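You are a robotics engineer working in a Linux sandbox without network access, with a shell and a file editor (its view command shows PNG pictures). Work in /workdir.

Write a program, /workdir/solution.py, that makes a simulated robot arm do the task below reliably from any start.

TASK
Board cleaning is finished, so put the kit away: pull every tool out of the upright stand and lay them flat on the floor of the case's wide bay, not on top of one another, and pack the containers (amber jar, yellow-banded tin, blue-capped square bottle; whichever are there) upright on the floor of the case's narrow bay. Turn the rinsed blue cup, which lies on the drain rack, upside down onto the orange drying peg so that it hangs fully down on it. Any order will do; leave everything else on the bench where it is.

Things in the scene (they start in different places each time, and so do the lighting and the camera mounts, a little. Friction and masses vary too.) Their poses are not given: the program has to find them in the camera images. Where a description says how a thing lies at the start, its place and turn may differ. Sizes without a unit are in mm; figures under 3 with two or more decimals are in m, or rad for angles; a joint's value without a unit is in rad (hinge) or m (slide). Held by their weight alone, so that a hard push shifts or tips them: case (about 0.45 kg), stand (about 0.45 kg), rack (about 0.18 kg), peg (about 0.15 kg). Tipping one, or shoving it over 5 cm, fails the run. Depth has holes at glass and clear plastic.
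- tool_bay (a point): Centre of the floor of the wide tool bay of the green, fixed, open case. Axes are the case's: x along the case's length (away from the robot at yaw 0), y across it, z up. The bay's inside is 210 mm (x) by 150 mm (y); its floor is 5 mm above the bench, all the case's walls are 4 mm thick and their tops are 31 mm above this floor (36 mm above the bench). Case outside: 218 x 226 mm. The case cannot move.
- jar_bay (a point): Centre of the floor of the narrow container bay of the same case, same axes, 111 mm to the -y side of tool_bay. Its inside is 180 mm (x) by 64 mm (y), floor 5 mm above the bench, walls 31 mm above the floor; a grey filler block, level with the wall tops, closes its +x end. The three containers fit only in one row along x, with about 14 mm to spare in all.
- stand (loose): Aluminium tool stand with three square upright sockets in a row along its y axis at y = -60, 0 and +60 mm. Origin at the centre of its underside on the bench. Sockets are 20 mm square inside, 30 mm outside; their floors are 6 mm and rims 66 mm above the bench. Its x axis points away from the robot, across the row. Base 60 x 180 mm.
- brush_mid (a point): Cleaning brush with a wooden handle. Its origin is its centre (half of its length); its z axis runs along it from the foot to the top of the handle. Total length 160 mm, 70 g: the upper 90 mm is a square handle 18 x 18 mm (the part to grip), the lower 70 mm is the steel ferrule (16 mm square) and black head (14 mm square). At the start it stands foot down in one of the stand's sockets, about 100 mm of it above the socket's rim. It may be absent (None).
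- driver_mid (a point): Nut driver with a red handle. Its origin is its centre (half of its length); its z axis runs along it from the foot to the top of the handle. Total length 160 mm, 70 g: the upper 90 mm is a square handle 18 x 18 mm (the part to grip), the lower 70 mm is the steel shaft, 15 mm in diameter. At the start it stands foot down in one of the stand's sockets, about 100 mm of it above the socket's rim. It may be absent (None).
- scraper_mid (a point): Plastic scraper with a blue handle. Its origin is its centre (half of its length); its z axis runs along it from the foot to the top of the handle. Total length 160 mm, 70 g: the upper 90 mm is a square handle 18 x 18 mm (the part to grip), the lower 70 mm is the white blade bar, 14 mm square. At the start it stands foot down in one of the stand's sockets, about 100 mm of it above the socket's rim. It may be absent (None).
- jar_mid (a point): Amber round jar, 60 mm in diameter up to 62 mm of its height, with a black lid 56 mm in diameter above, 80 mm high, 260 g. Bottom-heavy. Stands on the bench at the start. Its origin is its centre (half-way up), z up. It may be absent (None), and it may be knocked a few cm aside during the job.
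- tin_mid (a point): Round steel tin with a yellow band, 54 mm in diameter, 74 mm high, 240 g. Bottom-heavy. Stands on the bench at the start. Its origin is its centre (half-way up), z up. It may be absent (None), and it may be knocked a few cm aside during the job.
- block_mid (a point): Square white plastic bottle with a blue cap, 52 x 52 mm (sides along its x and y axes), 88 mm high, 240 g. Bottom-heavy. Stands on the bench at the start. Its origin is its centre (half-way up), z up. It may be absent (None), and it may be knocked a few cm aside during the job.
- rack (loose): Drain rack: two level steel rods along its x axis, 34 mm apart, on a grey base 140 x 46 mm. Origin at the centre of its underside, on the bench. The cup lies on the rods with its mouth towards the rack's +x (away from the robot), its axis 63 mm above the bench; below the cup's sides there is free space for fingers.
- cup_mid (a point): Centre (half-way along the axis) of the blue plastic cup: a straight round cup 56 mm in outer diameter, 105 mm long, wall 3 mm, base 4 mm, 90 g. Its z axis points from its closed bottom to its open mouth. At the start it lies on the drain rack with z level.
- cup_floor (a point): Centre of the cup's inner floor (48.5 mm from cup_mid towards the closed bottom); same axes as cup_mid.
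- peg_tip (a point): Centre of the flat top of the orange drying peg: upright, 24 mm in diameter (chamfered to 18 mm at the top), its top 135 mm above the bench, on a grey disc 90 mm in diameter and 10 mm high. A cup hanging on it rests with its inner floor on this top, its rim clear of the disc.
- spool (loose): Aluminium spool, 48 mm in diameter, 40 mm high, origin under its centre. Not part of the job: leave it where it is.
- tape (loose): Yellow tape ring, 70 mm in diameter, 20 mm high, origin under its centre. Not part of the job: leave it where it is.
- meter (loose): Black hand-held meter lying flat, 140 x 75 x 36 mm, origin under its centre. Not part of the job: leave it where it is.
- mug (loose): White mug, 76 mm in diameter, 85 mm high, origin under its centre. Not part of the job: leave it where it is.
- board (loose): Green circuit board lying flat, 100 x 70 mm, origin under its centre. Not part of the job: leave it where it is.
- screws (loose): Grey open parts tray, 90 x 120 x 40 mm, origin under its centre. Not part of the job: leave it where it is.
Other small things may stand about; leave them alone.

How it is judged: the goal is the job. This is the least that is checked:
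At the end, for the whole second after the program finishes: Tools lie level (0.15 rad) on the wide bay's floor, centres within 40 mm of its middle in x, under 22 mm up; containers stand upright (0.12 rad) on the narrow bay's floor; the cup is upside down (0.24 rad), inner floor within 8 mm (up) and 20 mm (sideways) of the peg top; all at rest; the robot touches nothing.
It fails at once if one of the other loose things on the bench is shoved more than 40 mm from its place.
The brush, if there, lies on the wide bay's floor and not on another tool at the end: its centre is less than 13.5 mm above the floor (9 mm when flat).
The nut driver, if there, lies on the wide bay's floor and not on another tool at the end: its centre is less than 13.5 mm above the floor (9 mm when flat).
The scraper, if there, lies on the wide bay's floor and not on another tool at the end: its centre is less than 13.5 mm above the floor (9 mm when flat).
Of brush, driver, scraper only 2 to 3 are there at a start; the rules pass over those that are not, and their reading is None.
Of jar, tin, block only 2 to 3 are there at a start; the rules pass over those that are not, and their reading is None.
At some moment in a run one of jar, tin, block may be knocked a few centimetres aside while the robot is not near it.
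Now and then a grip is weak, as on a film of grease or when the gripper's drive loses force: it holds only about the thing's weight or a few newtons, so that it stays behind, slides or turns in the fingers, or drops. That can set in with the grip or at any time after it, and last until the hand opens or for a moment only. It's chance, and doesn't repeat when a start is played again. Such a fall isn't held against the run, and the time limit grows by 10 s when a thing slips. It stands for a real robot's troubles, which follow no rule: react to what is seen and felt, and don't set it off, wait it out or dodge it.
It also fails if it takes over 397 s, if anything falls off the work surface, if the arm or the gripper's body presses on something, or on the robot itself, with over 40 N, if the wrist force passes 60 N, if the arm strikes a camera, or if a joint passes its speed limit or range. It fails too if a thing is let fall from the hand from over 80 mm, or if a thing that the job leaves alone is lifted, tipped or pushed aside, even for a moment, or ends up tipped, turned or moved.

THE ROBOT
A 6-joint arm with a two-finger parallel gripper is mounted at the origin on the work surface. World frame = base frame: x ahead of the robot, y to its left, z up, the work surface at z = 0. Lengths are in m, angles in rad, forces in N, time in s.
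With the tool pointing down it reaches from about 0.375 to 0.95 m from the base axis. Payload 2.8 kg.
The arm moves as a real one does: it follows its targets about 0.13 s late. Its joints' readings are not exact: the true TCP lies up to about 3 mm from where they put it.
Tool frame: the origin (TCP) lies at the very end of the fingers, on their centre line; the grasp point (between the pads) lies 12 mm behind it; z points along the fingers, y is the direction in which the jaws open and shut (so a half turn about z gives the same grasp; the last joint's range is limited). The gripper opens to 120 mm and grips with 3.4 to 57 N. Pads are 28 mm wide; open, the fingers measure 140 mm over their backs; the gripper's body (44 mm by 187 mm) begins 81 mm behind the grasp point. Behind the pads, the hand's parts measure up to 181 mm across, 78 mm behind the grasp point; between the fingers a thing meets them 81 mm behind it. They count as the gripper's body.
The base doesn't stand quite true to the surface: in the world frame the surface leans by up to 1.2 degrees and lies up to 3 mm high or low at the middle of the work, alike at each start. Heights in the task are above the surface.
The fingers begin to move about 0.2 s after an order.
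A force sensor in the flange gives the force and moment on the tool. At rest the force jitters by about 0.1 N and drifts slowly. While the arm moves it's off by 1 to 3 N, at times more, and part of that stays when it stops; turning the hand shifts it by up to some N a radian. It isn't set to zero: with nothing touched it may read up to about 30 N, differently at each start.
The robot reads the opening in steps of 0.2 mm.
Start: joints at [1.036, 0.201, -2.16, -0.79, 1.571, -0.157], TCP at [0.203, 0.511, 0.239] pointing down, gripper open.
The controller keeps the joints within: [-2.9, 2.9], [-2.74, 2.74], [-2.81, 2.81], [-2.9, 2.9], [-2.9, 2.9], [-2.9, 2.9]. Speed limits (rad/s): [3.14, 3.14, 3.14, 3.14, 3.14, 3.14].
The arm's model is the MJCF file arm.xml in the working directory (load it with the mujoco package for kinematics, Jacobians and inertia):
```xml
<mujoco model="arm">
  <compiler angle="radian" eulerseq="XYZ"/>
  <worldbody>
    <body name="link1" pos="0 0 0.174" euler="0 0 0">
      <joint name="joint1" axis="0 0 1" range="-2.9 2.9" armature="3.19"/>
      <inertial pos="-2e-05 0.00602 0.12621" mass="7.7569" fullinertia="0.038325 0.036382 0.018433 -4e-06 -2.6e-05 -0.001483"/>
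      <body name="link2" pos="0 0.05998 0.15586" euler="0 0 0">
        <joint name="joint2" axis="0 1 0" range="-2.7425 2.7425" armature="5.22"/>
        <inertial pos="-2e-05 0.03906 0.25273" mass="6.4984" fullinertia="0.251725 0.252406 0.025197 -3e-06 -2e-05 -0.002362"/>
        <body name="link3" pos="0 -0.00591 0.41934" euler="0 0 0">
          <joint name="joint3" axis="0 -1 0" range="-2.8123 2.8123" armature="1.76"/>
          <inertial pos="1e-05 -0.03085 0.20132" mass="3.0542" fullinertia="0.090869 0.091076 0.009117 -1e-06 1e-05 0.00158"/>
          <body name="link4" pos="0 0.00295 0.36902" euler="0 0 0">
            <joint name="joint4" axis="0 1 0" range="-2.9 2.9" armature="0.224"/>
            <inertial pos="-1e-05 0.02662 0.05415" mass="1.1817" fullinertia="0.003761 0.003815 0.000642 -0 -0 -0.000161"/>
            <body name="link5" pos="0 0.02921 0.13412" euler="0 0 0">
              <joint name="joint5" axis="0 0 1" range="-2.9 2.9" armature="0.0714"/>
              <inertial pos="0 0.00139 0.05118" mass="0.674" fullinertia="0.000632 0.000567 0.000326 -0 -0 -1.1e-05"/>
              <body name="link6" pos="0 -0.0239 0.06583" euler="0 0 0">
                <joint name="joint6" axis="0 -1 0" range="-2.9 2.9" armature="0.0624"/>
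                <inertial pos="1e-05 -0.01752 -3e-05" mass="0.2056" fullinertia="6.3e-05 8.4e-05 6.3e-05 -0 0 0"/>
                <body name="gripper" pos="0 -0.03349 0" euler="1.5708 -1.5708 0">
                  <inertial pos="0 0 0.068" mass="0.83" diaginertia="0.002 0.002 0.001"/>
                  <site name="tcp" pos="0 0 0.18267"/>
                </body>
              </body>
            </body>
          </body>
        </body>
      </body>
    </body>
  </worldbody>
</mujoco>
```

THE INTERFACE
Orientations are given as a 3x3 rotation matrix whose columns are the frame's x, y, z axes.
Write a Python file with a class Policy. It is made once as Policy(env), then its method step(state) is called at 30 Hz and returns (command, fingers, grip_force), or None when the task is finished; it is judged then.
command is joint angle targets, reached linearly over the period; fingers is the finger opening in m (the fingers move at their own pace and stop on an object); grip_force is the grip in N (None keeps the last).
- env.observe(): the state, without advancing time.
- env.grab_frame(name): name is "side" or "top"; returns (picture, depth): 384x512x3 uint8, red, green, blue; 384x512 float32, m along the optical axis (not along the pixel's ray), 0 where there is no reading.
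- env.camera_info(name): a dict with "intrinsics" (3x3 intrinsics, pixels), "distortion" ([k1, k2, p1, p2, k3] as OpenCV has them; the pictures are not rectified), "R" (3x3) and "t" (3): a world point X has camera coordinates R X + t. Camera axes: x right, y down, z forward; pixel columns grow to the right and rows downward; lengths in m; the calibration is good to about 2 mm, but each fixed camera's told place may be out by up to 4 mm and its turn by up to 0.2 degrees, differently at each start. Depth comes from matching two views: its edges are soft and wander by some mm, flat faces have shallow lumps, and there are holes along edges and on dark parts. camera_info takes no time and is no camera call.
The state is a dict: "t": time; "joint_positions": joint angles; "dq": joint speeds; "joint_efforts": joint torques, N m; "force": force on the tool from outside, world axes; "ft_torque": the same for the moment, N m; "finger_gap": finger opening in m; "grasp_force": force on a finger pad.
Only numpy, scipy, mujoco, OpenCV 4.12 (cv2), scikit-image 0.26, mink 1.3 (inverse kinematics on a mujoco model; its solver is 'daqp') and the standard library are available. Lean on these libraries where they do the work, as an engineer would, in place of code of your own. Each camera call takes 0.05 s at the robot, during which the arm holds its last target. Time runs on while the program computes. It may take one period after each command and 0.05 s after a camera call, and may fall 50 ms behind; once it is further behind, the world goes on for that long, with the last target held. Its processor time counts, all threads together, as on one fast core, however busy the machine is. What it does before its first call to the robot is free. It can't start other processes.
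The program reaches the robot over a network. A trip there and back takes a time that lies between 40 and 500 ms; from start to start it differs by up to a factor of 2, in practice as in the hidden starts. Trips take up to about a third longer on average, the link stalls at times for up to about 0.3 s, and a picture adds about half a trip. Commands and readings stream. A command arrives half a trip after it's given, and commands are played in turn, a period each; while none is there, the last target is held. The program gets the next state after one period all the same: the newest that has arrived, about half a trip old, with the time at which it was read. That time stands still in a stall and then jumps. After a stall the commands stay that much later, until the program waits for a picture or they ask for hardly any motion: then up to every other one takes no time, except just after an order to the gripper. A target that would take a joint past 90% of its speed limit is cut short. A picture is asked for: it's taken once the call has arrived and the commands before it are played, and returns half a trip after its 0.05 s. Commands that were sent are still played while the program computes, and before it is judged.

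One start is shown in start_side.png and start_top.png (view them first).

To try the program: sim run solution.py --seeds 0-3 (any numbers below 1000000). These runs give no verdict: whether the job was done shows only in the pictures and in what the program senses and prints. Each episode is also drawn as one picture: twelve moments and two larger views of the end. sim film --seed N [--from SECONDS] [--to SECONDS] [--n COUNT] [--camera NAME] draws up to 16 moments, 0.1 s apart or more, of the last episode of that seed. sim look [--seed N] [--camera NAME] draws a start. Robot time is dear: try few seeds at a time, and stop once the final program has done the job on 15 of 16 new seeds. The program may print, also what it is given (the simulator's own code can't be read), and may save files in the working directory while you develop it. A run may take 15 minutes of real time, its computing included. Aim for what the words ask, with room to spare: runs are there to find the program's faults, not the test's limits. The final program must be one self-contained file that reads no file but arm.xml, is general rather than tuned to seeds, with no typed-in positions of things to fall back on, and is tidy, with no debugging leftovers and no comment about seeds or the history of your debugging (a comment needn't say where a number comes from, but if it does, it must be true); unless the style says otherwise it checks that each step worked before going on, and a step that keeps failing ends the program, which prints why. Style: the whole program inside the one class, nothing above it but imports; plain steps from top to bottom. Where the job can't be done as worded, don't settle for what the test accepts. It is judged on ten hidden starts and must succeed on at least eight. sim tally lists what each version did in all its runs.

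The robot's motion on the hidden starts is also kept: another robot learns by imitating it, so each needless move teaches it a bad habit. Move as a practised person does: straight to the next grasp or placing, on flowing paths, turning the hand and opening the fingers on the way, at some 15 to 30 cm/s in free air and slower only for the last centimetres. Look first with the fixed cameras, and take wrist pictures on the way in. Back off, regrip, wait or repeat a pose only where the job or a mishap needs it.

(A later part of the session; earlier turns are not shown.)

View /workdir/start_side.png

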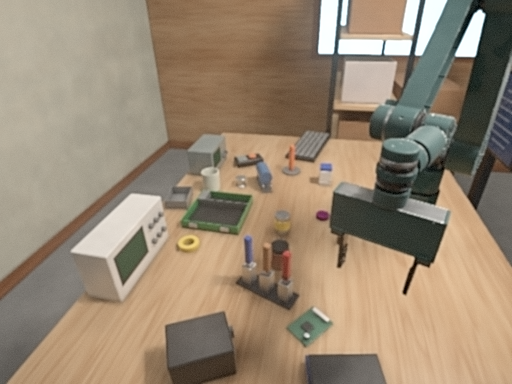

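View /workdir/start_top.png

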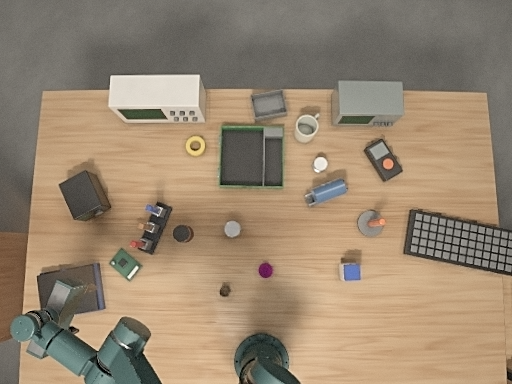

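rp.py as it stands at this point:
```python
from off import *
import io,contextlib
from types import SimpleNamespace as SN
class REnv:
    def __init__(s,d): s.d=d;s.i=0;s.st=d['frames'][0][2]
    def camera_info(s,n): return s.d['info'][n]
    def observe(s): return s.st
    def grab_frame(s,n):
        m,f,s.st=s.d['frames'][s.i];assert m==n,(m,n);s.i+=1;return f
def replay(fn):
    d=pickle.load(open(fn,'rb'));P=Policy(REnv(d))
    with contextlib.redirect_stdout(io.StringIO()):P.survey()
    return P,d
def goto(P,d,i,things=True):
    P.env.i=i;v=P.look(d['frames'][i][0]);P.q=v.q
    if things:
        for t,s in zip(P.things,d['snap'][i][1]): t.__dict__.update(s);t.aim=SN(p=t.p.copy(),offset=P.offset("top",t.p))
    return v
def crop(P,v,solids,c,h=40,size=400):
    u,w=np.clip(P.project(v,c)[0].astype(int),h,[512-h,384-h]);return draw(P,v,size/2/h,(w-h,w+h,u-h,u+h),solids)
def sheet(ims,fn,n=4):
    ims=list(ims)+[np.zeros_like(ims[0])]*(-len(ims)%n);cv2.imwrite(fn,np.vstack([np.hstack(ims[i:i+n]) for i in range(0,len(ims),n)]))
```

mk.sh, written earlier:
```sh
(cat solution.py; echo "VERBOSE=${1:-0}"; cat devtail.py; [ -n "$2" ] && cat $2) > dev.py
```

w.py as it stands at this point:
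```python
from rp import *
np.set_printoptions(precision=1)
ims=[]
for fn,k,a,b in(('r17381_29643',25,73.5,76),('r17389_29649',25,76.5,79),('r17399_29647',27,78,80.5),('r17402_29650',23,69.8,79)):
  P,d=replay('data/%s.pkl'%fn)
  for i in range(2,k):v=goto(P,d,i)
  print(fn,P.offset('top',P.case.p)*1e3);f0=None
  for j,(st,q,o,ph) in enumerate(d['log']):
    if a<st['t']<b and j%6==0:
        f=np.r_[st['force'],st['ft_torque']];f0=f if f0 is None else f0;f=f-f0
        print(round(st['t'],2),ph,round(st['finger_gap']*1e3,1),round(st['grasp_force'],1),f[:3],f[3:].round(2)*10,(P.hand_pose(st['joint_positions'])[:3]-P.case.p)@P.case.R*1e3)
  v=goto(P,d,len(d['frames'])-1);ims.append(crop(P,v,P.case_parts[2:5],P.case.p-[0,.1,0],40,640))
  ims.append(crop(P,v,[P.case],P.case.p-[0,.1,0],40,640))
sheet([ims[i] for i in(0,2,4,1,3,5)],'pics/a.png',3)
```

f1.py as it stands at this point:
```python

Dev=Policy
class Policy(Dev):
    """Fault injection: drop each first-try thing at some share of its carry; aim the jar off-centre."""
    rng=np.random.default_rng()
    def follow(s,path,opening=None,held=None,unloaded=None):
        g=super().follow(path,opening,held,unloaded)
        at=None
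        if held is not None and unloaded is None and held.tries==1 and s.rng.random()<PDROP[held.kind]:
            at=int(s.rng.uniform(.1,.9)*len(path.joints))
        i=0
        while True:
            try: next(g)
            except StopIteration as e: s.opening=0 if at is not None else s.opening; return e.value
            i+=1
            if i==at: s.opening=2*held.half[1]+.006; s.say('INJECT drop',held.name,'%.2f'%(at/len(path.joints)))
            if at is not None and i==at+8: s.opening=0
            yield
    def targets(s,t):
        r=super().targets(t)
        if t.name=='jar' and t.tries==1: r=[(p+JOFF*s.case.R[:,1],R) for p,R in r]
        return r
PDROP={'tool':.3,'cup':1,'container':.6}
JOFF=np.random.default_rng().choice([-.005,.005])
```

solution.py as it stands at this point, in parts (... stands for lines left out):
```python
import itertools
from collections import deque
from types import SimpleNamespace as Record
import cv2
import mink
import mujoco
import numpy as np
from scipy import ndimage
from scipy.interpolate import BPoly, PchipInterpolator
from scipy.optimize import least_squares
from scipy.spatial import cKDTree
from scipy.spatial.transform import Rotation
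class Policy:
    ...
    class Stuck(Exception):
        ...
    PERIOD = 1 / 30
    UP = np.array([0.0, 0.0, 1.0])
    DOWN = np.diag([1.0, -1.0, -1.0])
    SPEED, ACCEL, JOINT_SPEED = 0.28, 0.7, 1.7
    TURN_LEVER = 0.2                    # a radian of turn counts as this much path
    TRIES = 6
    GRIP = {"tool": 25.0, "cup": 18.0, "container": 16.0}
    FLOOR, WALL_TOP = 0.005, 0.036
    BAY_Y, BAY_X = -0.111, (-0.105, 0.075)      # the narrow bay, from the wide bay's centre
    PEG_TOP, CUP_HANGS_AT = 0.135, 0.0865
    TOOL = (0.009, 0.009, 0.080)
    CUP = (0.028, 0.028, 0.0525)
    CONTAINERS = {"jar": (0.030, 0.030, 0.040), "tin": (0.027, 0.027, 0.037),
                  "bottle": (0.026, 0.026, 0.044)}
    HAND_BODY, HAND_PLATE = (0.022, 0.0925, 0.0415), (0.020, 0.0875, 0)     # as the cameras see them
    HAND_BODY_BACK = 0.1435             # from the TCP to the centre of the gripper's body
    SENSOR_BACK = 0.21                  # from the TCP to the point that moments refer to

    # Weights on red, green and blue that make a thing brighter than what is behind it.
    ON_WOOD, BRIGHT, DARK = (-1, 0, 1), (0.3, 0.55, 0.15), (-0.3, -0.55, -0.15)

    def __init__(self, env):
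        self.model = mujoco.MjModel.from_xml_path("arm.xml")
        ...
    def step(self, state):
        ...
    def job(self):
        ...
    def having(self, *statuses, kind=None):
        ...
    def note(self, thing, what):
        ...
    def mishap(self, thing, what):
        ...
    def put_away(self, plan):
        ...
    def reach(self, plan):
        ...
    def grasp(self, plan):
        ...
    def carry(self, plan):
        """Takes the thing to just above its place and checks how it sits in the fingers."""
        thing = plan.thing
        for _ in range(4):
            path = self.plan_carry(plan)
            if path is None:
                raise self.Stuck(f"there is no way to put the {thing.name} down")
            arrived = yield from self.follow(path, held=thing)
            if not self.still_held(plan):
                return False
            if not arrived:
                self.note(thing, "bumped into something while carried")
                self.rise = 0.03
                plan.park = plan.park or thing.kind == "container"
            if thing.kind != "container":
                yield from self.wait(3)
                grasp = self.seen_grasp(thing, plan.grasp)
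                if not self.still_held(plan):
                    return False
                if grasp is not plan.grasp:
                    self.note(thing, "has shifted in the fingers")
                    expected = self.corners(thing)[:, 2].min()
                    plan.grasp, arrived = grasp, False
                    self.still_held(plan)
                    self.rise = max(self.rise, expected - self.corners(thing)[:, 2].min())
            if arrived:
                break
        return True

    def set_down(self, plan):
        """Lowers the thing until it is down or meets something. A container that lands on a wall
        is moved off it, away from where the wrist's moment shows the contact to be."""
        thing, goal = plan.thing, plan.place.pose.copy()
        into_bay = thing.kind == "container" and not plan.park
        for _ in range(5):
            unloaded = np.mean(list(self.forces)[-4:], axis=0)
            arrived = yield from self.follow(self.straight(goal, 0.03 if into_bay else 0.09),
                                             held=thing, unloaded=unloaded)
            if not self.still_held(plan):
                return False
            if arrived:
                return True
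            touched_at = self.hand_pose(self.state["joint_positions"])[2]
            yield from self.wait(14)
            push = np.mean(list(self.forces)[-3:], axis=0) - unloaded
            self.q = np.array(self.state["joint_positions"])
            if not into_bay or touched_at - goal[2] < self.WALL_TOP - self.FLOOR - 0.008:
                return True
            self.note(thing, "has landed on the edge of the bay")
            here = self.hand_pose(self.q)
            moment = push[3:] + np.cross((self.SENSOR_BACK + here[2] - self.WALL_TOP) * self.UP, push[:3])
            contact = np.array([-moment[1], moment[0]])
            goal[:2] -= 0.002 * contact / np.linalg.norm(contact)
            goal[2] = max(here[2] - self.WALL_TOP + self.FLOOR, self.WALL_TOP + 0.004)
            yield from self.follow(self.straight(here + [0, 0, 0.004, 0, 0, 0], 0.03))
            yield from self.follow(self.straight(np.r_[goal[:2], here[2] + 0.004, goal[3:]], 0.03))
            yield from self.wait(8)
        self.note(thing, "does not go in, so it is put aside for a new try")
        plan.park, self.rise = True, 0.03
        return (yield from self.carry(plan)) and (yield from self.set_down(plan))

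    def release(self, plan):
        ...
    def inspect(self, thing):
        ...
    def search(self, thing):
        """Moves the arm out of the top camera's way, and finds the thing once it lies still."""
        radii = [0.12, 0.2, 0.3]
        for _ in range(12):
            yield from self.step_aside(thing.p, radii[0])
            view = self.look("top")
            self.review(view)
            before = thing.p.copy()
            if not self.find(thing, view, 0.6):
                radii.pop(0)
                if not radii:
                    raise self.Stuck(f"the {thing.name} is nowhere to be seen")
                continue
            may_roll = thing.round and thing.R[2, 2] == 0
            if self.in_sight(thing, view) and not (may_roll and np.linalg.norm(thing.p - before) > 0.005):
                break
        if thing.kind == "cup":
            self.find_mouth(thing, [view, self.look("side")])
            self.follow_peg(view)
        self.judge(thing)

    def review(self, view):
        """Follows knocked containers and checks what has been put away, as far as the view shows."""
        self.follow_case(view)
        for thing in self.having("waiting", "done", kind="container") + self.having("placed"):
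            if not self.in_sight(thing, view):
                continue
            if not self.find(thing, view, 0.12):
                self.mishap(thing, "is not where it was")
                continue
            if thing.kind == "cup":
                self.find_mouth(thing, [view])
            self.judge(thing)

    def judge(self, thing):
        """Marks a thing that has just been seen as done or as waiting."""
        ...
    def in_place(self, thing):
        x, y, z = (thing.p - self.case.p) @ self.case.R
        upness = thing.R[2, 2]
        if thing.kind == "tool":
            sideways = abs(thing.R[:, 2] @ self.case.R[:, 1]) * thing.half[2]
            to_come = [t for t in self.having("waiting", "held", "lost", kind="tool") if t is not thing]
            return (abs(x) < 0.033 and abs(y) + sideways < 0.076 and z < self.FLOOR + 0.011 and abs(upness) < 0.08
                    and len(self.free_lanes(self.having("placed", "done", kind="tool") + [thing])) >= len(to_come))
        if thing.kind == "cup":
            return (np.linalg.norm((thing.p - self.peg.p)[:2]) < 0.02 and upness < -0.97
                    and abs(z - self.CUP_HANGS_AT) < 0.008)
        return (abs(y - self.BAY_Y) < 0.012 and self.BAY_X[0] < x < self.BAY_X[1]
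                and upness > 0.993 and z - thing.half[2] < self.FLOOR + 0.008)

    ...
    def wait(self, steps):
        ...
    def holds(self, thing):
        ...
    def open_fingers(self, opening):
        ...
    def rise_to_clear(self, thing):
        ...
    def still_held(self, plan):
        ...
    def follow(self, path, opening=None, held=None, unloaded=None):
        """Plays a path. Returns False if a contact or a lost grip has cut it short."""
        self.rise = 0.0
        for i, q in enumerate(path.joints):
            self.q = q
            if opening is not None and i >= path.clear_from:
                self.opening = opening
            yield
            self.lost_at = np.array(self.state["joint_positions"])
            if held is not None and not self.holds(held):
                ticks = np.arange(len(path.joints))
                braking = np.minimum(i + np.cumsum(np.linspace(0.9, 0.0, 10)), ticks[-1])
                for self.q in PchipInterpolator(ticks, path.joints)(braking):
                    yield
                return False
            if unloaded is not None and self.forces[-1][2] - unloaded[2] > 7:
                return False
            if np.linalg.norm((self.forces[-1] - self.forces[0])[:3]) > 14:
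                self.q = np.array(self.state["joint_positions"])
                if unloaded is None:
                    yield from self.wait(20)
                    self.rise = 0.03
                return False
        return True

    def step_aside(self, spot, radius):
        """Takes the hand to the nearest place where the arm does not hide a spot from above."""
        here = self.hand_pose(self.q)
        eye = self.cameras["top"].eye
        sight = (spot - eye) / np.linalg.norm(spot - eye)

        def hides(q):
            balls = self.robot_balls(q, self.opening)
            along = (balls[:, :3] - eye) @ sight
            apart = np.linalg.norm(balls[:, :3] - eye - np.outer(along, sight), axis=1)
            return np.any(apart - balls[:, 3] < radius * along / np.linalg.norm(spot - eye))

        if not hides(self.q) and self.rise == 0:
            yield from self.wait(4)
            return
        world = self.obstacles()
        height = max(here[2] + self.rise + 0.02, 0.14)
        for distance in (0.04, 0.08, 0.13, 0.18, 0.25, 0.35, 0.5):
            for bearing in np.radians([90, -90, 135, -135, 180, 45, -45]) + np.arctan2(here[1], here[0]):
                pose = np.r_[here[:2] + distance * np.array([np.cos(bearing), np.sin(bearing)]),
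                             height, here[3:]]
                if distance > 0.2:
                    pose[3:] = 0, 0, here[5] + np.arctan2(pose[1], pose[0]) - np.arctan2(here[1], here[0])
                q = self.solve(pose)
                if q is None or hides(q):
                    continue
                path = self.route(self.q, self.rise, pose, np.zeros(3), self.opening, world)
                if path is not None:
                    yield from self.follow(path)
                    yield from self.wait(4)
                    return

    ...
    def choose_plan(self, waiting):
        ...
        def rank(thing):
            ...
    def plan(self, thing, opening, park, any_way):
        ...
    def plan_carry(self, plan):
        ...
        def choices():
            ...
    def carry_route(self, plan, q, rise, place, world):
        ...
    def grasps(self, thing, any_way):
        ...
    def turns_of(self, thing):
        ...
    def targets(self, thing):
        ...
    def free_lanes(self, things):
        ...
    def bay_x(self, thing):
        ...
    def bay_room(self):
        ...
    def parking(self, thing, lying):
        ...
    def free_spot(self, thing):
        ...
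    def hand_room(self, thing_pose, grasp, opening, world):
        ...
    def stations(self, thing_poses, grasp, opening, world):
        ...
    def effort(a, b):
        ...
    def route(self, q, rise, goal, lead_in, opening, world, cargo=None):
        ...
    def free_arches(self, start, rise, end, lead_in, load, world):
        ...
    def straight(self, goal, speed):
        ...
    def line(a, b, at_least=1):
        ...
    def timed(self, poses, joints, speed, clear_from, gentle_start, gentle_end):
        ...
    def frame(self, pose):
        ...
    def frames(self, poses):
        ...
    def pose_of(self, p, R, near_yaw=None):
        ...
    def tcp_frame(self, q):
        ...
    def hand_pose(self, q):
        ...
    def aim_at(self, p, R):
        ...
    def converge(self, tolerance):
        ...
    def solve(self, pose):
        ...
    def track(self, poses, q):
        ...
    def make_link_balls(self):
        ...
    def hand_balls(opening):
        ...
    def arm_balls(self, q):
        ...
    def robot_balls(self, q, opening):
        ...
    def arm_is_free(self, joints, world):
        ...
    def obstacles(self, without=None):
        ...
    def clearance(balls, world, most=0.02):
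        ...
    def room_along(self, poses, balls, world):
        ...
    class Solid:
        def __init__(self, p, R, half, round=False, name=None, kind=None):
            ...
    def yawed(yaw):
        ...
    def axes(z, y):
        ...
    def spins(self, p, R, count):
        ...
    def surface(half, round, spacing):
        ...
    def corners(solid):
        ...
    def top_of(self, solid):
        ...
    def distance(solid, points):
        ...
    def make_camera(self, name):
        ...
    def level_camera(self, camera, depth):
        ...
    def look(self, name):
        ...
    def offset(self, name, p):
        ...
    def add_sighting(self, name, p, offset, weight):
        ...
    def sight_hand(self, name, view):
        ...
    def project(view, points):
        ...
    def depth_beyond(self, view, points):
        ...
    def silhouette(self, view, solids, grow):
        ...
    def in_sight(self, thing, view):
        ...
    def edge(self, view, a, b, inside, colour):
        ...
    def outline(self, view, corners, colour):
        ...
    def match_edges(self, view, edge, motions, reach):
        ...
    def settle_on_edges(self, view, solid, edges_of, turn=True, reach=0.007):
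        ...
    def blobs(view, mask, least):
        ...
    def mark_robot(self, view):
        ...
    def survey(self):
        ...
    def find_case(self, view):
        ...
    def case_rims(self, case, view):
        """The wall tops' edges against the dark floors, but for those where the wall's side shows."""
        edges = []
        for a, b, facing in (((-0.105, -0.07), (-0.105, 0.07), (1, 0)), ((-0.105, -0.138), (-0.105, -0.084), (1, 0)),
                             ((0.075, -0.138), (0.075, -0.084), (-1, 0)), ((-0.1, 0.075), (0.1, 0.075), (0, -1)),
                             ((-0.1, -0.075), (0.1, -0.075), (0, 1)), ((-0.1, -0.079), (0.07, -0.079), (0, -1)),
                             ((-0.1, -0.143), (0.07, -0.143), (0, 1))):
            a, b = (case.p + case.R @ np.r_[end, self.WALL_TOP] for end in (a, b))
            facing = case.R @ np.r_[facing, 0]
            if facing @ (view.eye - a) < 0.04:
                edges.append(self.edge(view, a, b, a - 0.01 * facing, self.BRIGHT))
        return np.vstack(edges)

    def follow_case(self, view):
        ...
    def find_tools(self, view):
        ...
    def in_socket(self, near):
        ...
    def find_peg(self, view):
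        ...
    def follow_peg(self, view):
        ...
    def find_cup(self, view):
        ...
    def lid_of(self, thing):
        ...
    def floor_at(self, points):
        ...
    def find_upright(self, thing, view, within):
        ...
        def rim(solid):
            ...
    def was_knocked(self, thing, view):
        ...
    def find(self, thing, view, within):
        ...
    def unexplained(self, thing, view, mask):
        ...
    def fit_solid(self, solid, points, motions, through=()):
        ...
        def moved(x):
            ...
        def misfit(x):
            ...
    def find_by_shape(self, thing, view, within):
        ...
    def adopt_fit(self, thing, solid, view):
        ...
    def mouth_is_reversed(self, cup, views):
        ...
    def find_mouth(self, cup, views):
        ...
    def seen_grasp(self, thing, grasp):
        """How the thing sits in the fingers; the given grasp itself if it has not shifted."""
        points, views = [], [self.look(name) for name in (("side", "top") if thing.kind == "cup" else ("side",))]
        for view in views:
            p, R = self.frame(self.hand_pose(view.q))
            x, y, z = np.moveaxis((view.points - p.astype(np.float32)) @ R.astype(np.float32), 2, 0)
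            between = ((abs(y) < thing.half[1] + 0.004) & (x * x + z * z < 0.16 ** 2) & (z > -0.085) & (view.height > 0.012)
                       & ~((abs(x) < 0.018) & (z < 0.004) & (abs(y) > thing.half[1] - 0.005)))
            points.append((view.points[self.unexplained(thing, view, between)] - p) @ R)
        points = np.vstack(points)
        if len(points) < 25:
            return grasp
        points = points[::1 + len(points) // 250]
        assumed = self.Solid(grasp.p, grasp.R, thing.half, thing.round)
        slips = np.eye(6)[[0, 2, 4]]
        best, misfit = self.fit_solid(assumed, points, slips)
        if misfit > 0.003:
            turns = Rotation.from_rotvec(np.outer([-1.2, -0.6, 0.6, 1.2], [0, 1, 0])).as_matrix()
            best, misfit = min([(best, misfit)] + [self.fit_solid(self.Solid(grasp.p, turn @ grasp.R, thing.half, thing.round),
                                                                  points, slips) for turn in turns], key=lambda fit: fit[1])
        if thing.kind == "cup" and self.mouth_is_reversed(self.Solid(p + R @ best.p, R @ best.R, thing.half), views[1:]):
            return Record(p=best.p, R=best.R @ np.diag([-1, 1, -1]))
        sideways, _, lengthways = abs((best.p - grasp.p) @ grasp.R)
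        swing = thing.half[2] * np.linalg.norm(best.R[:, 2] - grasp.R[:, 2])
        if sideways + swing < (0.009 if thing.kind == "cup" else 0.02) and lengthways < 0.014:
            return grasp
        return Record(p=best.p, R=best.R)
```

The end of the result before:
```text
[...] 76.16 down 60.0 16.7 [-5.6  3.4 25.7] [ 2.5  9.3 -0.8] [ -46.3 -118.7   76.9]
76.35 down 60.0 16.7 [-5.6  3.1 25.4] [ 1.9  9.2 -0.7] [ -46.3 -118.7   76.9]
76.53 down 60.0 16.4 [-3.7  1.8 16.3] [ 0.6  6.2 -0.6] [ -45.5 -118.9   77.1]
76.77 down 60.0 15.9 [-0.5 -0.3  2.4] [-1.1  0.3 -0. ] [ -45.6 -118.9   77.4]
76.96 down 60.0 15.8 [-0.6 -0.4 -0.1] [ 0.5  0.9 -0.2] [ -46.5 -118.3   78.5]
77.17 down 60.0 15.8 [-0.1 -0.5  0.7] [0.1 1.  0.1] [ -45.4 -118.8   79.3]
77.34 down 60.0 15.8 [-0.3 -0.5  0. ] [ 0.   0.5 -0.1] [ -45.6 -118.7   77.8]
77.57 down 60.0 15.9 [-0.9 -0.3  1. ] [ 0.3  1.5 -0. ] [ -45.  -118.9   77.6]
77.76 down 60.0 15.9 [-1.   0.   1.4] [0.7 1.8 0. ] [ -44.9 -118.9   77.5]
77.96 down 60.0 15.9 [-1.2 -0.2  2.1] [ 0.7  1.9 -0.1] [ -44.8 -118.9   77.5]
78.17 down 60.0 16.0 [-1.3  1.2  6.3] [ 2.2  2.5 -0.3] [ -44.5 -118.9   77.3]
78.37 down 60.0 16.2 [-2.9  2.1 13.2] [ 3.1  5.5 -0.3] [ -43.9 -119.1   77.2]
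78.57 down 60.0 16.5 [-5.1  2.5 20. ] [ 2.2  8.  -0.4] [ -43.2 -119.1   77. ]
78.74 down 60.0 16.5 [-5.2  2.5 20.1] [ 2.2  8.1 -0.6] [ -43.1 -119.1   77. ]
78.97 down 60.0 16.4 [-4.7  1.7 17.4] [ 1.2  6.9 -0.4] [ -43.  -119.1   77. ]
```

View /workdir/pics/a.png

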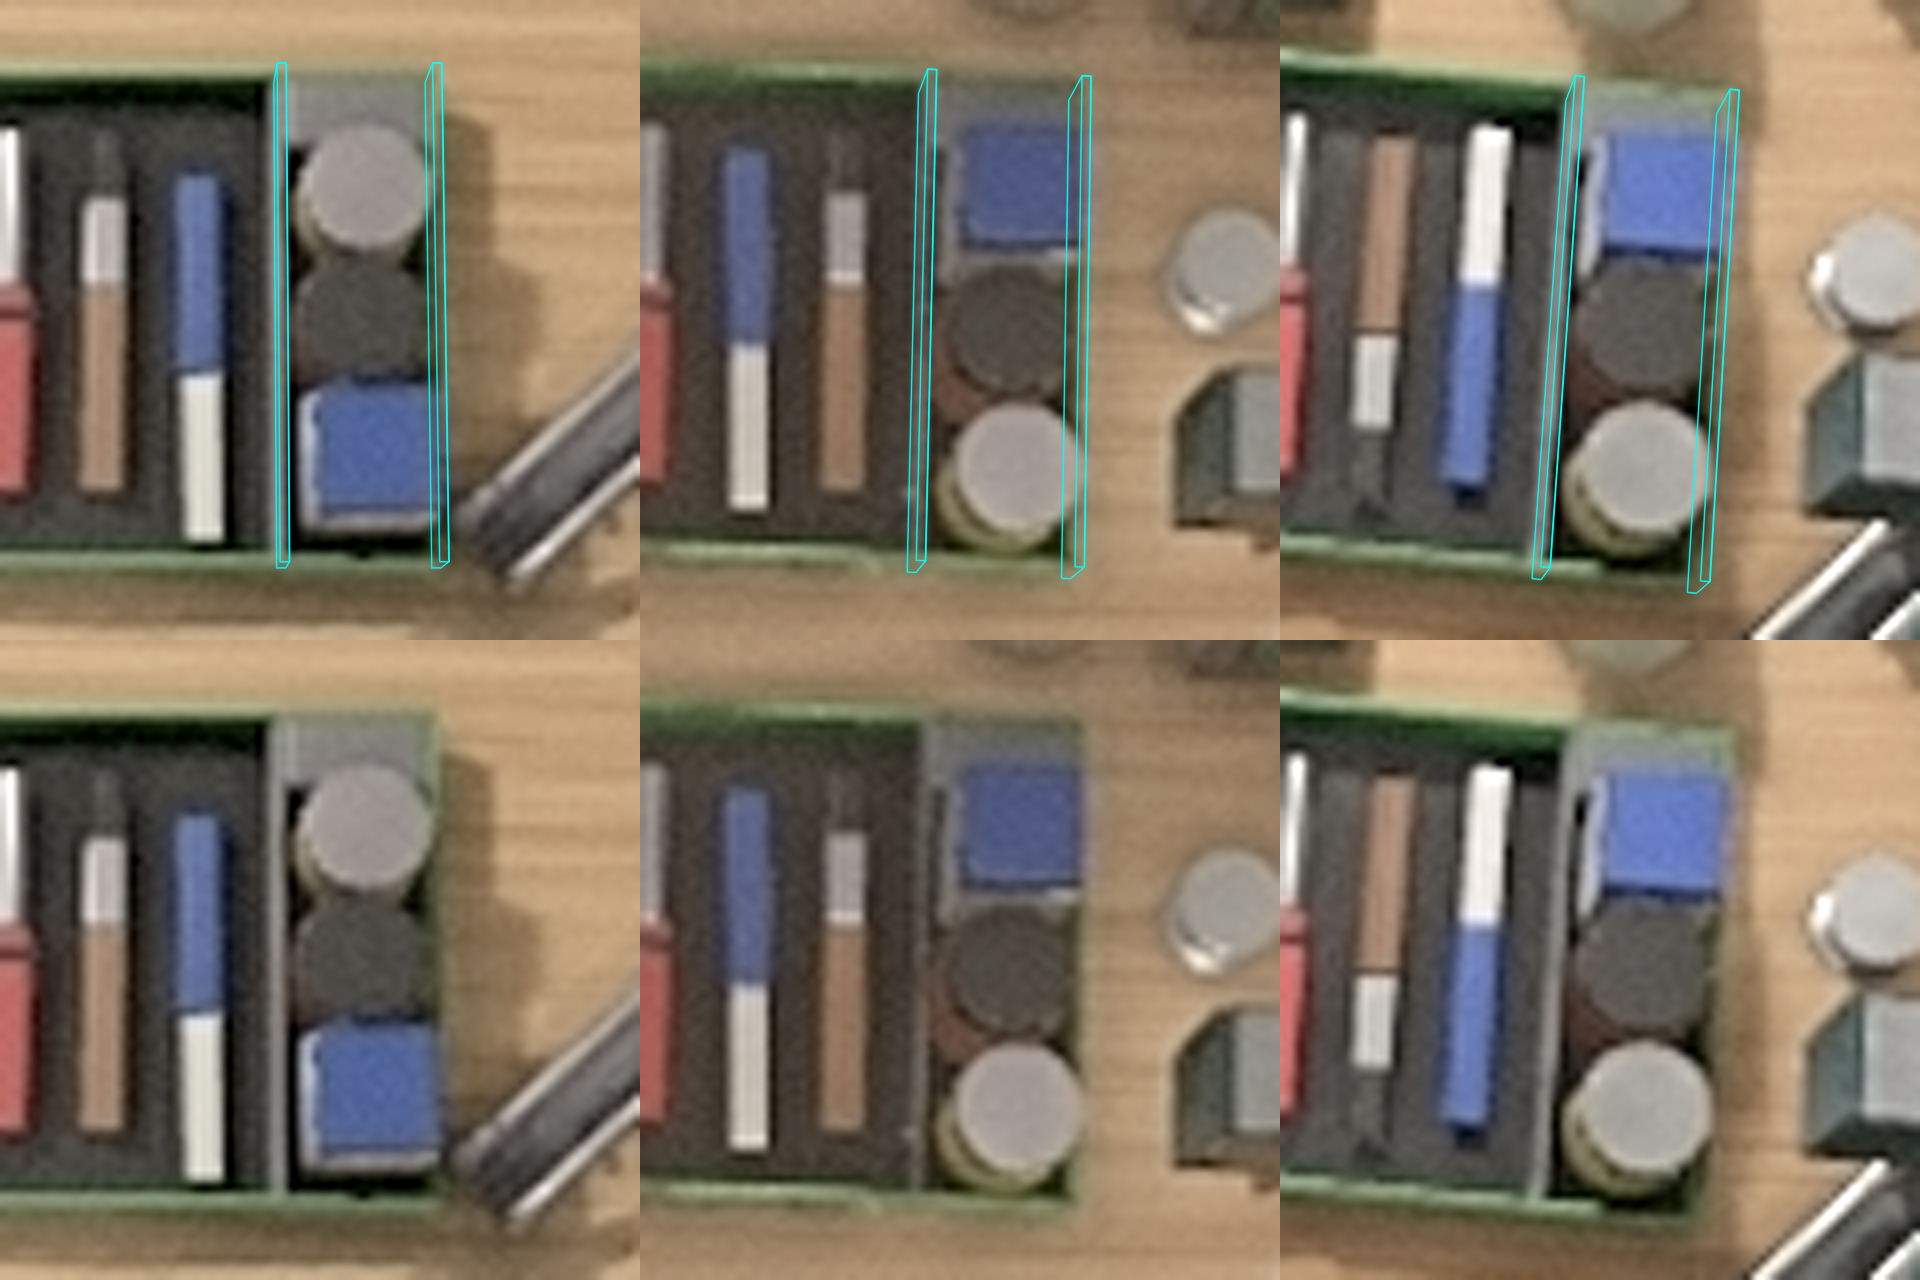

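```bash
cd /workdir; export OMP_NUM_THREADS=1; cat > w.py <<'E'
from rp import *
np.set_printoptions(precision=1)
from scipy.ndimage import map_coordinates
for i in range(12):
    P=Policy(Env(load(i)))
    with contextlib.redirect_stdout(io.StringIO()):P.survey()
    v=P.look('top');L=v.image@P.BRIGHT;ys=np.arange(-.087,-.066,.0015);xs=np.linspace(-.09,.06,40)
    def prof(ys):return np.array([map_coordinates(L,P.project(v,P.case.p+np.c_[xs,0*xs+y,0*xs+.036]@P.case.R.T).T[::-1],order=3).mean() for y in ys])
    y=np.arange(-.087,-.066,.0001);p=prof(y);g=np.gradient(p)
    y2=np.arange(-.153,-.133,.0001);p2=prof(y2);g2=np.gradient(p2)
    print(i,'eye dy %4.0f'%(((v.eye-P.case.p)@P.case.R[:,1]+.077)*1e3),'peak %.1f rise %.1f fall %.1f'%(y[p.argmax()]*1e3,y[g.argmax()]*1e3,y[g.argmin()]*1e3),'outer wall fall %.1f'%(y2[g2.argmin()]*1e3),p[::15].round())
P,d=replay('data/r17402_29650.pkl');ims=[]
for i in range(2,12):
    v=goto(P,d,i)
    if d['frames'][i][0]=='side':
        t=P.having('held')[0];ims.append(crop(P,v,[t],t.p,35,420));u,w=P.project(v,t.p)[0].astype(int)
        dd=(v.points-t.p)@P.case.R[:,1];im=cv2.applyColorMap(np.clip(dd/.08*128+128,0,255).astype('uint8'),cv2.COLORMAP_TURBO);im[v.depth==0]=255
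        ims.append(cv2.resize(im[w-35:w+35,u-35:u+35],(420,420),interpolation=0))
sheet(ims,'pics/a.png',4)
E
python w.py
```

View /workdir/pics/a.png

```text
0 eye dy  -59 peak -78.2 rise -81.3 fall -75.5 outer wall fall -143.1 [ 40.  33.  38.  62. 103. 139. 150. 135. 109.  86.  73.  70.  73.  75.]
1 eye dy    7 peak -77.0 rise -80.0 fall -74.4 outer wall fall -141.6 [ 51.  46.  38.  38.  60.  98. 128. 132. 115.  91.  74.  65.  66.  70.]
2 eye dy  146 peak -75.2 rise -79.0 fall -71.3 outer wall fall -137.0 [ 36.  34.  26.  22.  31.  59.  92. 114. 120. 112.  93.  72.  54.  44.]
3 eye dy   56 peak -75.9 rise -78.9 fall -72.7 outer wall fall -139.3 [ 45.  44.  37.  27.  32.  70. 121. 151. 149. 128. 102.  80.  68.  63.]
4 eye dy  112 peak -76.1 rise -78.8 fall -73.0 outer wall fall -141.0 [ 84.  83.  79.  73.  75.  94. 121. 138. 132. 109.  82.  62.  56.  63.]
5 eye dy  167 peak -75.0 rise -78.7 fall -71.1 outer wall fall -137.6 [ 36.  34.  29.  24.  30.  54.  88. 115. 123. 117. 102.  83.  66.  55.]
6 eye dy  136 peak -76.5 rise -79.3 fall -73.4 outer wall fall -143.7 [ 68.  68.  63.  59.  65.  86. 109. 119. 111.  93.  74.  62.  58.  62.]
7 eye dy  119 peak -75.5 rise -79.0 fall -72.2 outer wall fall -139.5 [ 62.  56.  46.  39.  46.  74. 110. 134. 137. 124. 105.  87.  76.  73.]
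8 eye dy  132 peak -76.0 rise -78.8 fall -72.4 outer wall fall -140.7 [ 64.  65.  62.  56.  57.  75. 102. 119. 116.  97.  71.  47.  33.  30.]
9 eye dy  146 peak -75.3 rise -78.8 fall -71.5 outer wall fall -137.4 [ 48.  46.  39.  32.  39.  70. 112. 143. 150. 137. 116.  91.  71.  61.]
10 eye dy   50 peak -75.9 rise -78.8 fall -73.0 outer wall fall -139.8 [ 52.  51.  47.  41.  45.  64.  91. 108. 107.  92.  74.  60.  54.  54.]
11 eye dy   84 peak -76.1 rise -78.9 fall -72.2 outer wall fall -141.0 [ 79.  79.  75.  69.  72.  91. 116. 131. 127. 107.  79.  52.  36.  33.]
```

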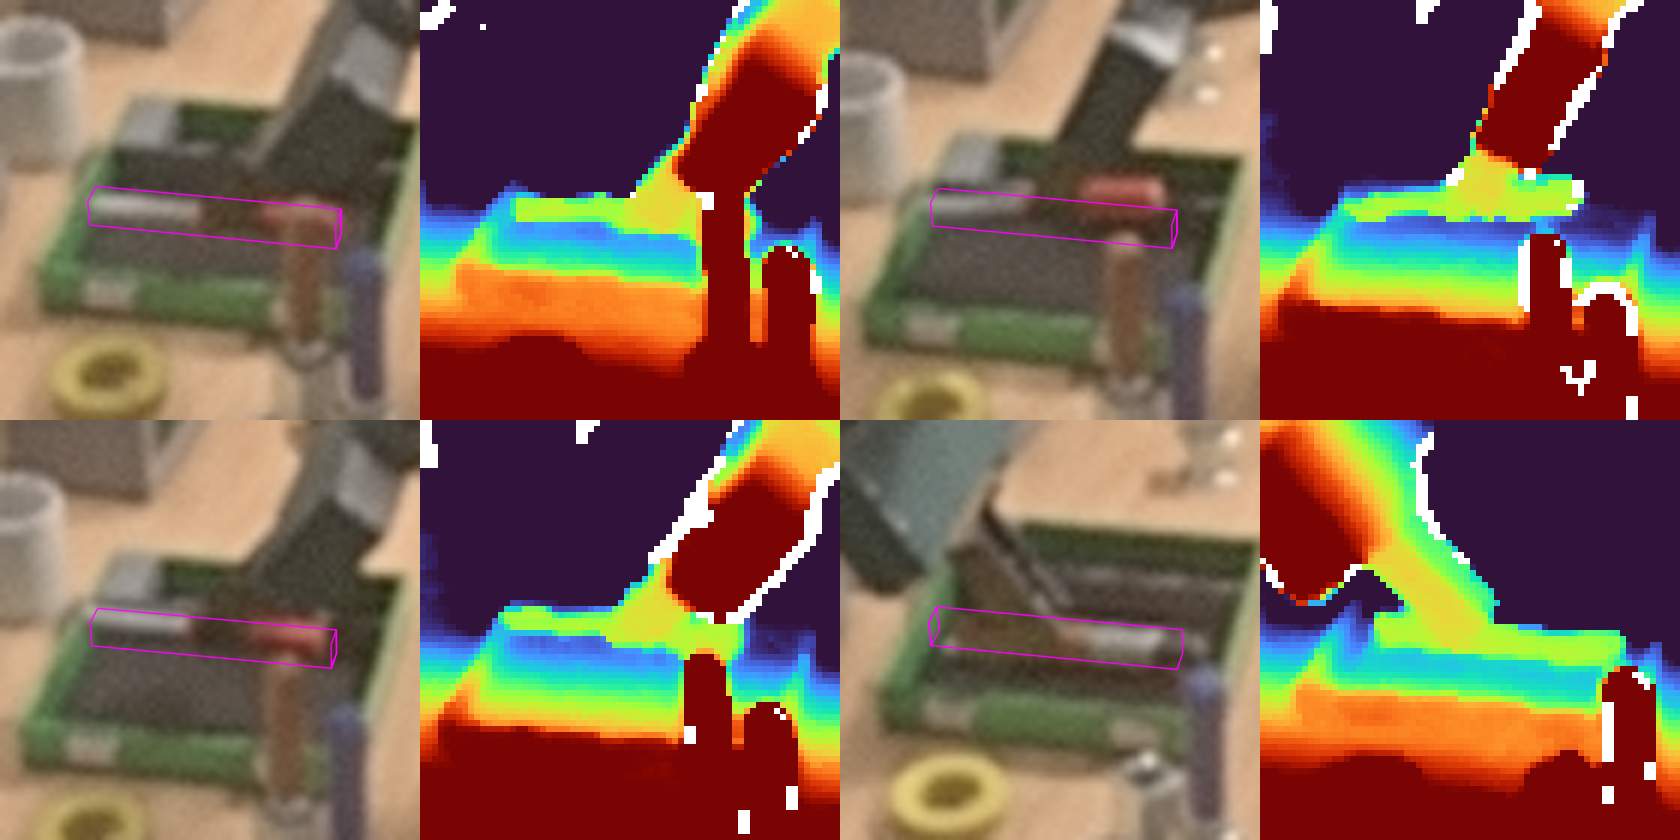

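```bash
cd /workdir; export OMP_NUM_THREADS=1; python - <<'E'
exec(open('ed.py').read())
rep('''            a, b = (case.p + case.R @ np.r_[end, self.WALL_TOP] for end in (a, b))
''','''            a, b = (case.p + case.R @ np.r_[np.add(end, np.multiply(facing, self.BLUR)), self.WALL_TOP] for end in (a, b))
''')
rep("    SENSOR_BACK","    BLUR = 0.0008                       # a thin bright wall looks this much wider on each side\n    SENSOR_BACK") if False else None
rep("    SENSOR_BACK = 0.21 ","    BLUR = 0.0008                       # a thin bright wall looks this much wider on each side\n    SENSOR_BACK = 0.21 ")
between("            touched_at = self.hand_pose","        self.note(thing, \"does not go in",'''            touched_at = self.hand_pose(self.state["joint_positions"])[2]
            yield from self.wait(14)
            push = np.mean(list(self.forces)[-3:], axis=0) - unloaded
            sunk_to = self.hand_pose(self.state["joint_positions"])[2]
            if not into_bay or touched_at - goal[2] < self.WALL_TOP - self.FLOOR - 0.008:
                yield from self.ease(np.r_[goal[:2], sunk_to, goal[3:]])
                return True
            self.note(thing, "has landed on the edge of the bay")
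            yield from self.ease(np.r_[goal[:2], touched_at + 0.003, goal[3:]])
            moment = push[3:] + np.cross((self.SENSOR_BACK + sunk_to - self.WALL_TOP) * self.UP, push[:3])
            contact = np.array([-moment[1], moment[0]])
            goal[:2] -= 0.003 * contact / np.linalg.norm(contact)
            goal[2] = max(sunk_to - self.WALL_TOP + self.FLOOR, self.WALL_TOP + 0.004)
            yield from self.ease(np.r_[goal[:2], touched_at + 0.003, goal[3:]])
            yield from self.wait(14)
''')
rep("        for _ in range(5):\n            unloaded","        for _ in range(4):\n            unloaded")
rep('''    def step_aside(''','''    def ease(self, pose):
        """A short slow move out of a contact."""
        for self.q in self.straight(pose, 0.04).joints:
            yield

    def step_aside(''')
rep('''            if unloaded is not None and self.forces[-1][2] - unloaded[2] > 7:
                return False
            if np.linalg.norm((self.forces[-1] - self.forces[0])[:3]) > 14:
                self.q = np.array(self.state["joint_positions"])
                if unloaded is None:
                    yield from self.wait(20)
                    self.rise = 0.03
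                return False
''','''            if unloaded is not None:
                push = self.forces[-1] - unloaded
                if push[2] > 7 or np.linalg.norm(push[:3]) > 18:
                    return False
            elif np.linalg.norm((self.forces[-1] - self.forces[0])[:3]) > 14:
                self.q, self.rise = np.array(self.state["joint_positions"]), 0.03
                yield from self.wait(28)
                return False
''')
rep('''"""Plays a path. Returns False if a contact or a lost grip has cut it short."""''','''"""Plays a path. Returns False if a lost grip or a contact has cut it short. A contact is a
        push beyond the unloaded reading if one is given, or else any sudden change of force."""''')
rep('''        if sideways + swing < (0.009 if thing.kind == "cup" else 0.02) and lengthways < 0.014:
            return grasp
''','''        if thing.kind == "cup":
            harmless = sideways + swing < 0.009 and lengthways < 0.012
        else:                           # the floor squares up a tool that is only a little askew
            harmless = swing < 0.024 and lengthways < 0.02
        if harmless:
            return grasp
''')
rep("upness < -0.97\n                    and abs(z - self.CUP_HANGS_AT) < 0.008)","upness < -0.98\n                    and -0.012 < z - self.CUP_HANGS_AT < 0.005)")
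save()
E
cat > f3.py <<'E'

Dev=Policy
class Policy(Dev):
    def targets(s,t):
        r=super().targets(t)
        if t.name=='jar' and t.tries<=1: r=[(p+JOFF*s.case.R[:,1],R) for p,R in r]
        return r
    def follow(s,path,opening=None,held=None,unloaded=None):
        g=super().follow(path,opening,held,unloaded);at=None
        if held is not None and unloaded is None and held.tries==1 and held.kind=='container' and held.name!='jar' and not hasattr(s,'once'):
            s.once=1;at=int(np.random.default_rng().uniform(.6,.85)*len(path.joints))
        i=0
        while True:
            try: next(g)
            except StopIteration as e: s.opening=0 if at is not None else s.opening; return e.value
            i+=1
            if i==at: s.opening=2*held.half[1]+.006; s.say('INJECT drop',held.name,'%.2f'%(at/len(path.joints)))
            if at is not None and i==at+8: s.opening=0
            yield
JOFF=np.random.default_rng().choice([-.007,.007]);print('JOFF',JOFF)
E
sh mk.sh 0 f3.py; time sim run dev.py --seeds 0,1,2,8
```

```text
seed 0: ran (45.74 s, 1.22 s of it while the program computed)
  peaks (forces smoothed over 0.04 s; joint_speed as a share of its limit): {'wrist_N': 3.2, 'joint_speed': 0.35}
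  printed:
    JOFF 0.007
    Found: tool 1, tool 2, jar, bottle, cup
     38.5    find 14 cup placed True d [-1.2 -6.1 -2.4] p [ 563.9 -420.1   85.1] axis [  -0.9   -2.6 -100. ]
     40.6 INJECT drop bottle 0.69
    41.8 s, bottle: has slipped out of the fingers
    44.2 s, case: has been shifted
     44.2    find 15 bottle lost True d [-77.1  -4.6 -62.1] p [545.7  27.7  31. ] axis [-99.1  13.7  -0. ]
    Traceback (most recent call last):
      File "/workdir/dev.py", line 1380, in step
        try: r=super().step(st)
               ~~~~~~~~~~~~^^^^
      File "/workdir/dev.py", line 70, in step
        next(self.script)
        ~~~~^^^^^^^^^^^^^
      File "/workdir/dev.py", line 87, in job
        yield from self.put_away(self.choose_plan(waiting))
                                 ~~~~~~~~~~~~~~~~^^^^^^^^^
      File "/workdir/dev.py", line 1363, in choose_plan
        (VERBOSE or p.thing.tries or time.process_time()-t>.5) and s.say('PLAN',p.thing.name,'%.2fs'%(time.process_time()-t),'tilt %.0f/%.0f'%tuple(np.degrees(np.linalg.norm(x.pose[3:5])) for x in(p.pick,p.place)),p.pick.q,p.place.q,'PARK'*p.park); return p
                                                                                                                                                                                                                                         ~~~~~~^~~~~~~
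    TypeError: can't multiply sequence by non-int of type 'numpy.bool'
     44.2 END [('tool 1', 'done'), ('tool 2', 'done'), ('jar', 'waiting'), ('bottle', 'waiting'), ('cup', 'done')]
    /workdir/data/r17629_4834.pkl
seed 1: ran (43.73 s, 1.37 s of it while the program computed)
  peaks (forces smoothed over 0.04 s; joint_speed as a share of its limit): {'wrist_N': 3.82, 'joint_speed': 0.55}
  printed:
    JOFF 0.007
    Found: tool 1, tool 2, jar, tin, bottle, cup
     38.6 INJECT drop bottle 0.68
    39.8 s, bottle: has slipped out of the fingers
    42.1 s, case: has been shifted
     42.1    find 15 bottle lost True d [-20.4 -16.1 -50.7] p [631.3  12.2  54.2] axis [  2.1 -64.4  76.5]
    Traceback (most recent call last):
      File "/workdir/dev.py", line 1380, in step
        try: r=super().step(st)
               ~~~~~~~~~~~~^^^^
      File "/workdir/dev.py", line 70, in step
        next(self.script)
        ~~~~^^^^^^^^^^^^^
      File "/workdir/dev.py", line 87, in job
        yield from self.put_away(self.choose_plan(waiting))
                                 ~~~~~~~~~~~~~~~~^^^^^^^^^
      File "/workdir/dev.py", line 1363, in choose_plan
        (VERBOSE or p.thing.tries or time.process_time()-t>.5) and s.say('PLAN',p.thing.name,'%.2fs'%(time.process_time()-t),'tilt %.0f/%.0f'%tuple(np.degrees(np.linalg.norm(x.pose[3:5])) for x in(p.pick,p.place)),p.pick.q,p.place.q,'PARK'*p.park); return p
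                                                                                                                                                                                                                                         ~~~~~~^~~~~~~
    TypeError: can't multiply sequence by non-int of type 'numpy.bool'
     42.1 END [('tool 1', 'done'), ('tool 2', 'done'), ('jar', 'waiting'), ('tin', 'waiting'), ('bottle', 'waiting'), ('cup', 'placed')]
    /workdir/data/r17626_4837.pkl
seed 2: ran (62.73 s, 1.84 s of it while the program computed)
  peaks (forces smoothed over 0.04 s; joint_speed as a share of its limit): {'wrist_N': 23.24, 'joint_speed': 0.53}
  printed:
    JOFF -0.007
    Found: tool 1, tool 2, tool 3, jar, bottle, cup
     47.3    find 17 cup placed True d [ 0.5 -3.  -4.2] p [ 532.9 -398.3   83.3] axis [ -1.8  -3.6 -99.9]
     50.5 INJECT drop bottle 0.69
    51.7 s, bottle: has slipped out of the fingers
     54.0    find 18 bottle lost True d [-16.1 -35.9 -79.2] p [ 649.7 -188.9   49. ] axis [  0.   0. 100.]
     54.0 PLAN bottle 0.08s tilt 0/0 [-0.4  0.8 -1.9 -1.1  1.6 -0.5] [-0.4  0.8 -1.8 -1.   1.6 -0.3] 
    57.3 s, bottle: is not between the fingers (gap 69 mm)
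     58.7    find 20 bottle lost False d [0. 0. 0.] p [ 649.7 -188.9   49. ] axis [  0.   0. 100.]
    61.1 s, case: has been shifted
     61.1    find 21 bottle lost True d [ 5.8 18.   0.9] p [ 657.  -171.4   49.9] axis [ -9.9 -77.6  62.3]
    Traceback (most recent call last):
      File "/workdir/dev.py", line 1380, in step
        try: r=super().step(st)
               ~~~~~~~~~~~~^^^^
      File "/workdir/dev.py", line 70, in step
        next(self.script)
        ~~~~^^^^^^^^^^^^^
      File "/workdir/dev.py", line 87, in job
        yield from self.put_away(self.choose_plan(waiting))
                                 ~~~~~~~~~~~~~~~~^^^^^^^^^
      File "/workdir/dev.py", line 1363, in choose_plan
        (VERBOSE or p.thing.tries or time.process_time()-t>.5) and s.say('PLAN',p.thing.name,'%.2fs'%(time.process_time()-t),'tilt %.0f/%.0f'%tuple(np.degrees(np.linalg.norm(x.pose[3:5])) for x in(p.pick,p.place)),p.pick.q,p.place.q,'PARK'*p.park); return p
                                                                                                                                                                                                                                         ~~~~~~^~~~~~~
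    TypeError: can't multiply sequence by non-int of type 'numpy.bool'
     61.1 END [('tool 1', 'done'), ('tool 2', 'done'), ('tool 3', 'done'), ('jar', 'waiting'), ('bottle', 'waiting'), ('cup', 'done')]
    /workdir/data/r17680_4838.pkl
seed 8: ran (54.53 s, 1.52 s of it while the program computed)
  peaks (forces smoothed over 0.04 s; joint_speed as a share of its limit): {'wrist_N': 3.51, 'joint_speed': 0.53}
  printed:
    JOFF 0.007
    Found: tool 1, tool 2, tool 3, jar, bottle, cup
     21.5    find 8 bottle waiting True d [10.7 72.4  0. ] p [ 453.3 -294.9   44. ] axis [  0.   0. 100.]
     47.0    find 17 cup placed True d [ 0.4 -2.7 -4.3] p [ 561.3 -393.8   83.2] axis [   1.8    0.9 -100. ]
     49.3 INJECT drop bottle 0.65
    50.5 s, bottle: has slipped out of the fingers
    52.9 s, case: has been shifted
     52.9    find 18 bottle lost True d [-77.   -5.6 -77. ] p [ 631.  -108.7   31. ] axis [-99.2 -13.    0. ]
    Traceback (most recent call last):
      File "/workdir/dev.py", line 1380, in step
        try: r=super().step(st)
               ~~~~~~~~~~~~^^^^
      File "/workdir/dev.py", line 70, in step
        next(self.script)
        ~~~~^^^^^^^^^^^^^
      File "/workdir/dev.py", line 87, in job
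        yield from self.put_away(self.choose_plan(waiting))
                                 ~~~~~~~~~~~~~~~~^^^^^^^^^
      File "/workdir/dev.py", line 1363, in choose_plan
        (VERBOSE or p.thing.tries or time.process_time()-t>.5) and s.say('PLAN',p.thing.name,'%.2fs'%(time.process_time()-t),'tilt %.0f/%.0f'%tuple(np.degrees(np.linalg.norm(x.pose[3:5])) for x in(p.pick,p.place)),p.pick.q,p.place.q,'PARK'*p.park); return p
                                                                                                                                                                                                                                         ~~~~~~^~~~~~~
    TypeError: can't multiply sequence by non-int of type 'numpy.bool'
     52.9 END [('tool 1', 'done'), ('tool 2', 'done'), ('tool 3', 'done'), ('jar', 'waiting'), ('bottle', 'waiting'), ('cup', 'done')]
    /workdir/data/r17667_4844.pkl
seed 0 drawn, picture: /workdir/pics/film_34_0.png
seed 1 drawn, picture: /workdir/pics/film_34_1.png
seed 2 drawn, picture: /workdir/pics/film_34_2.png
seed 8 drawn, picture: /workdir/pics/film_34_8.png
4 run

real	2m42.135s
user	0m0.051s
sys	0m0.012s
```

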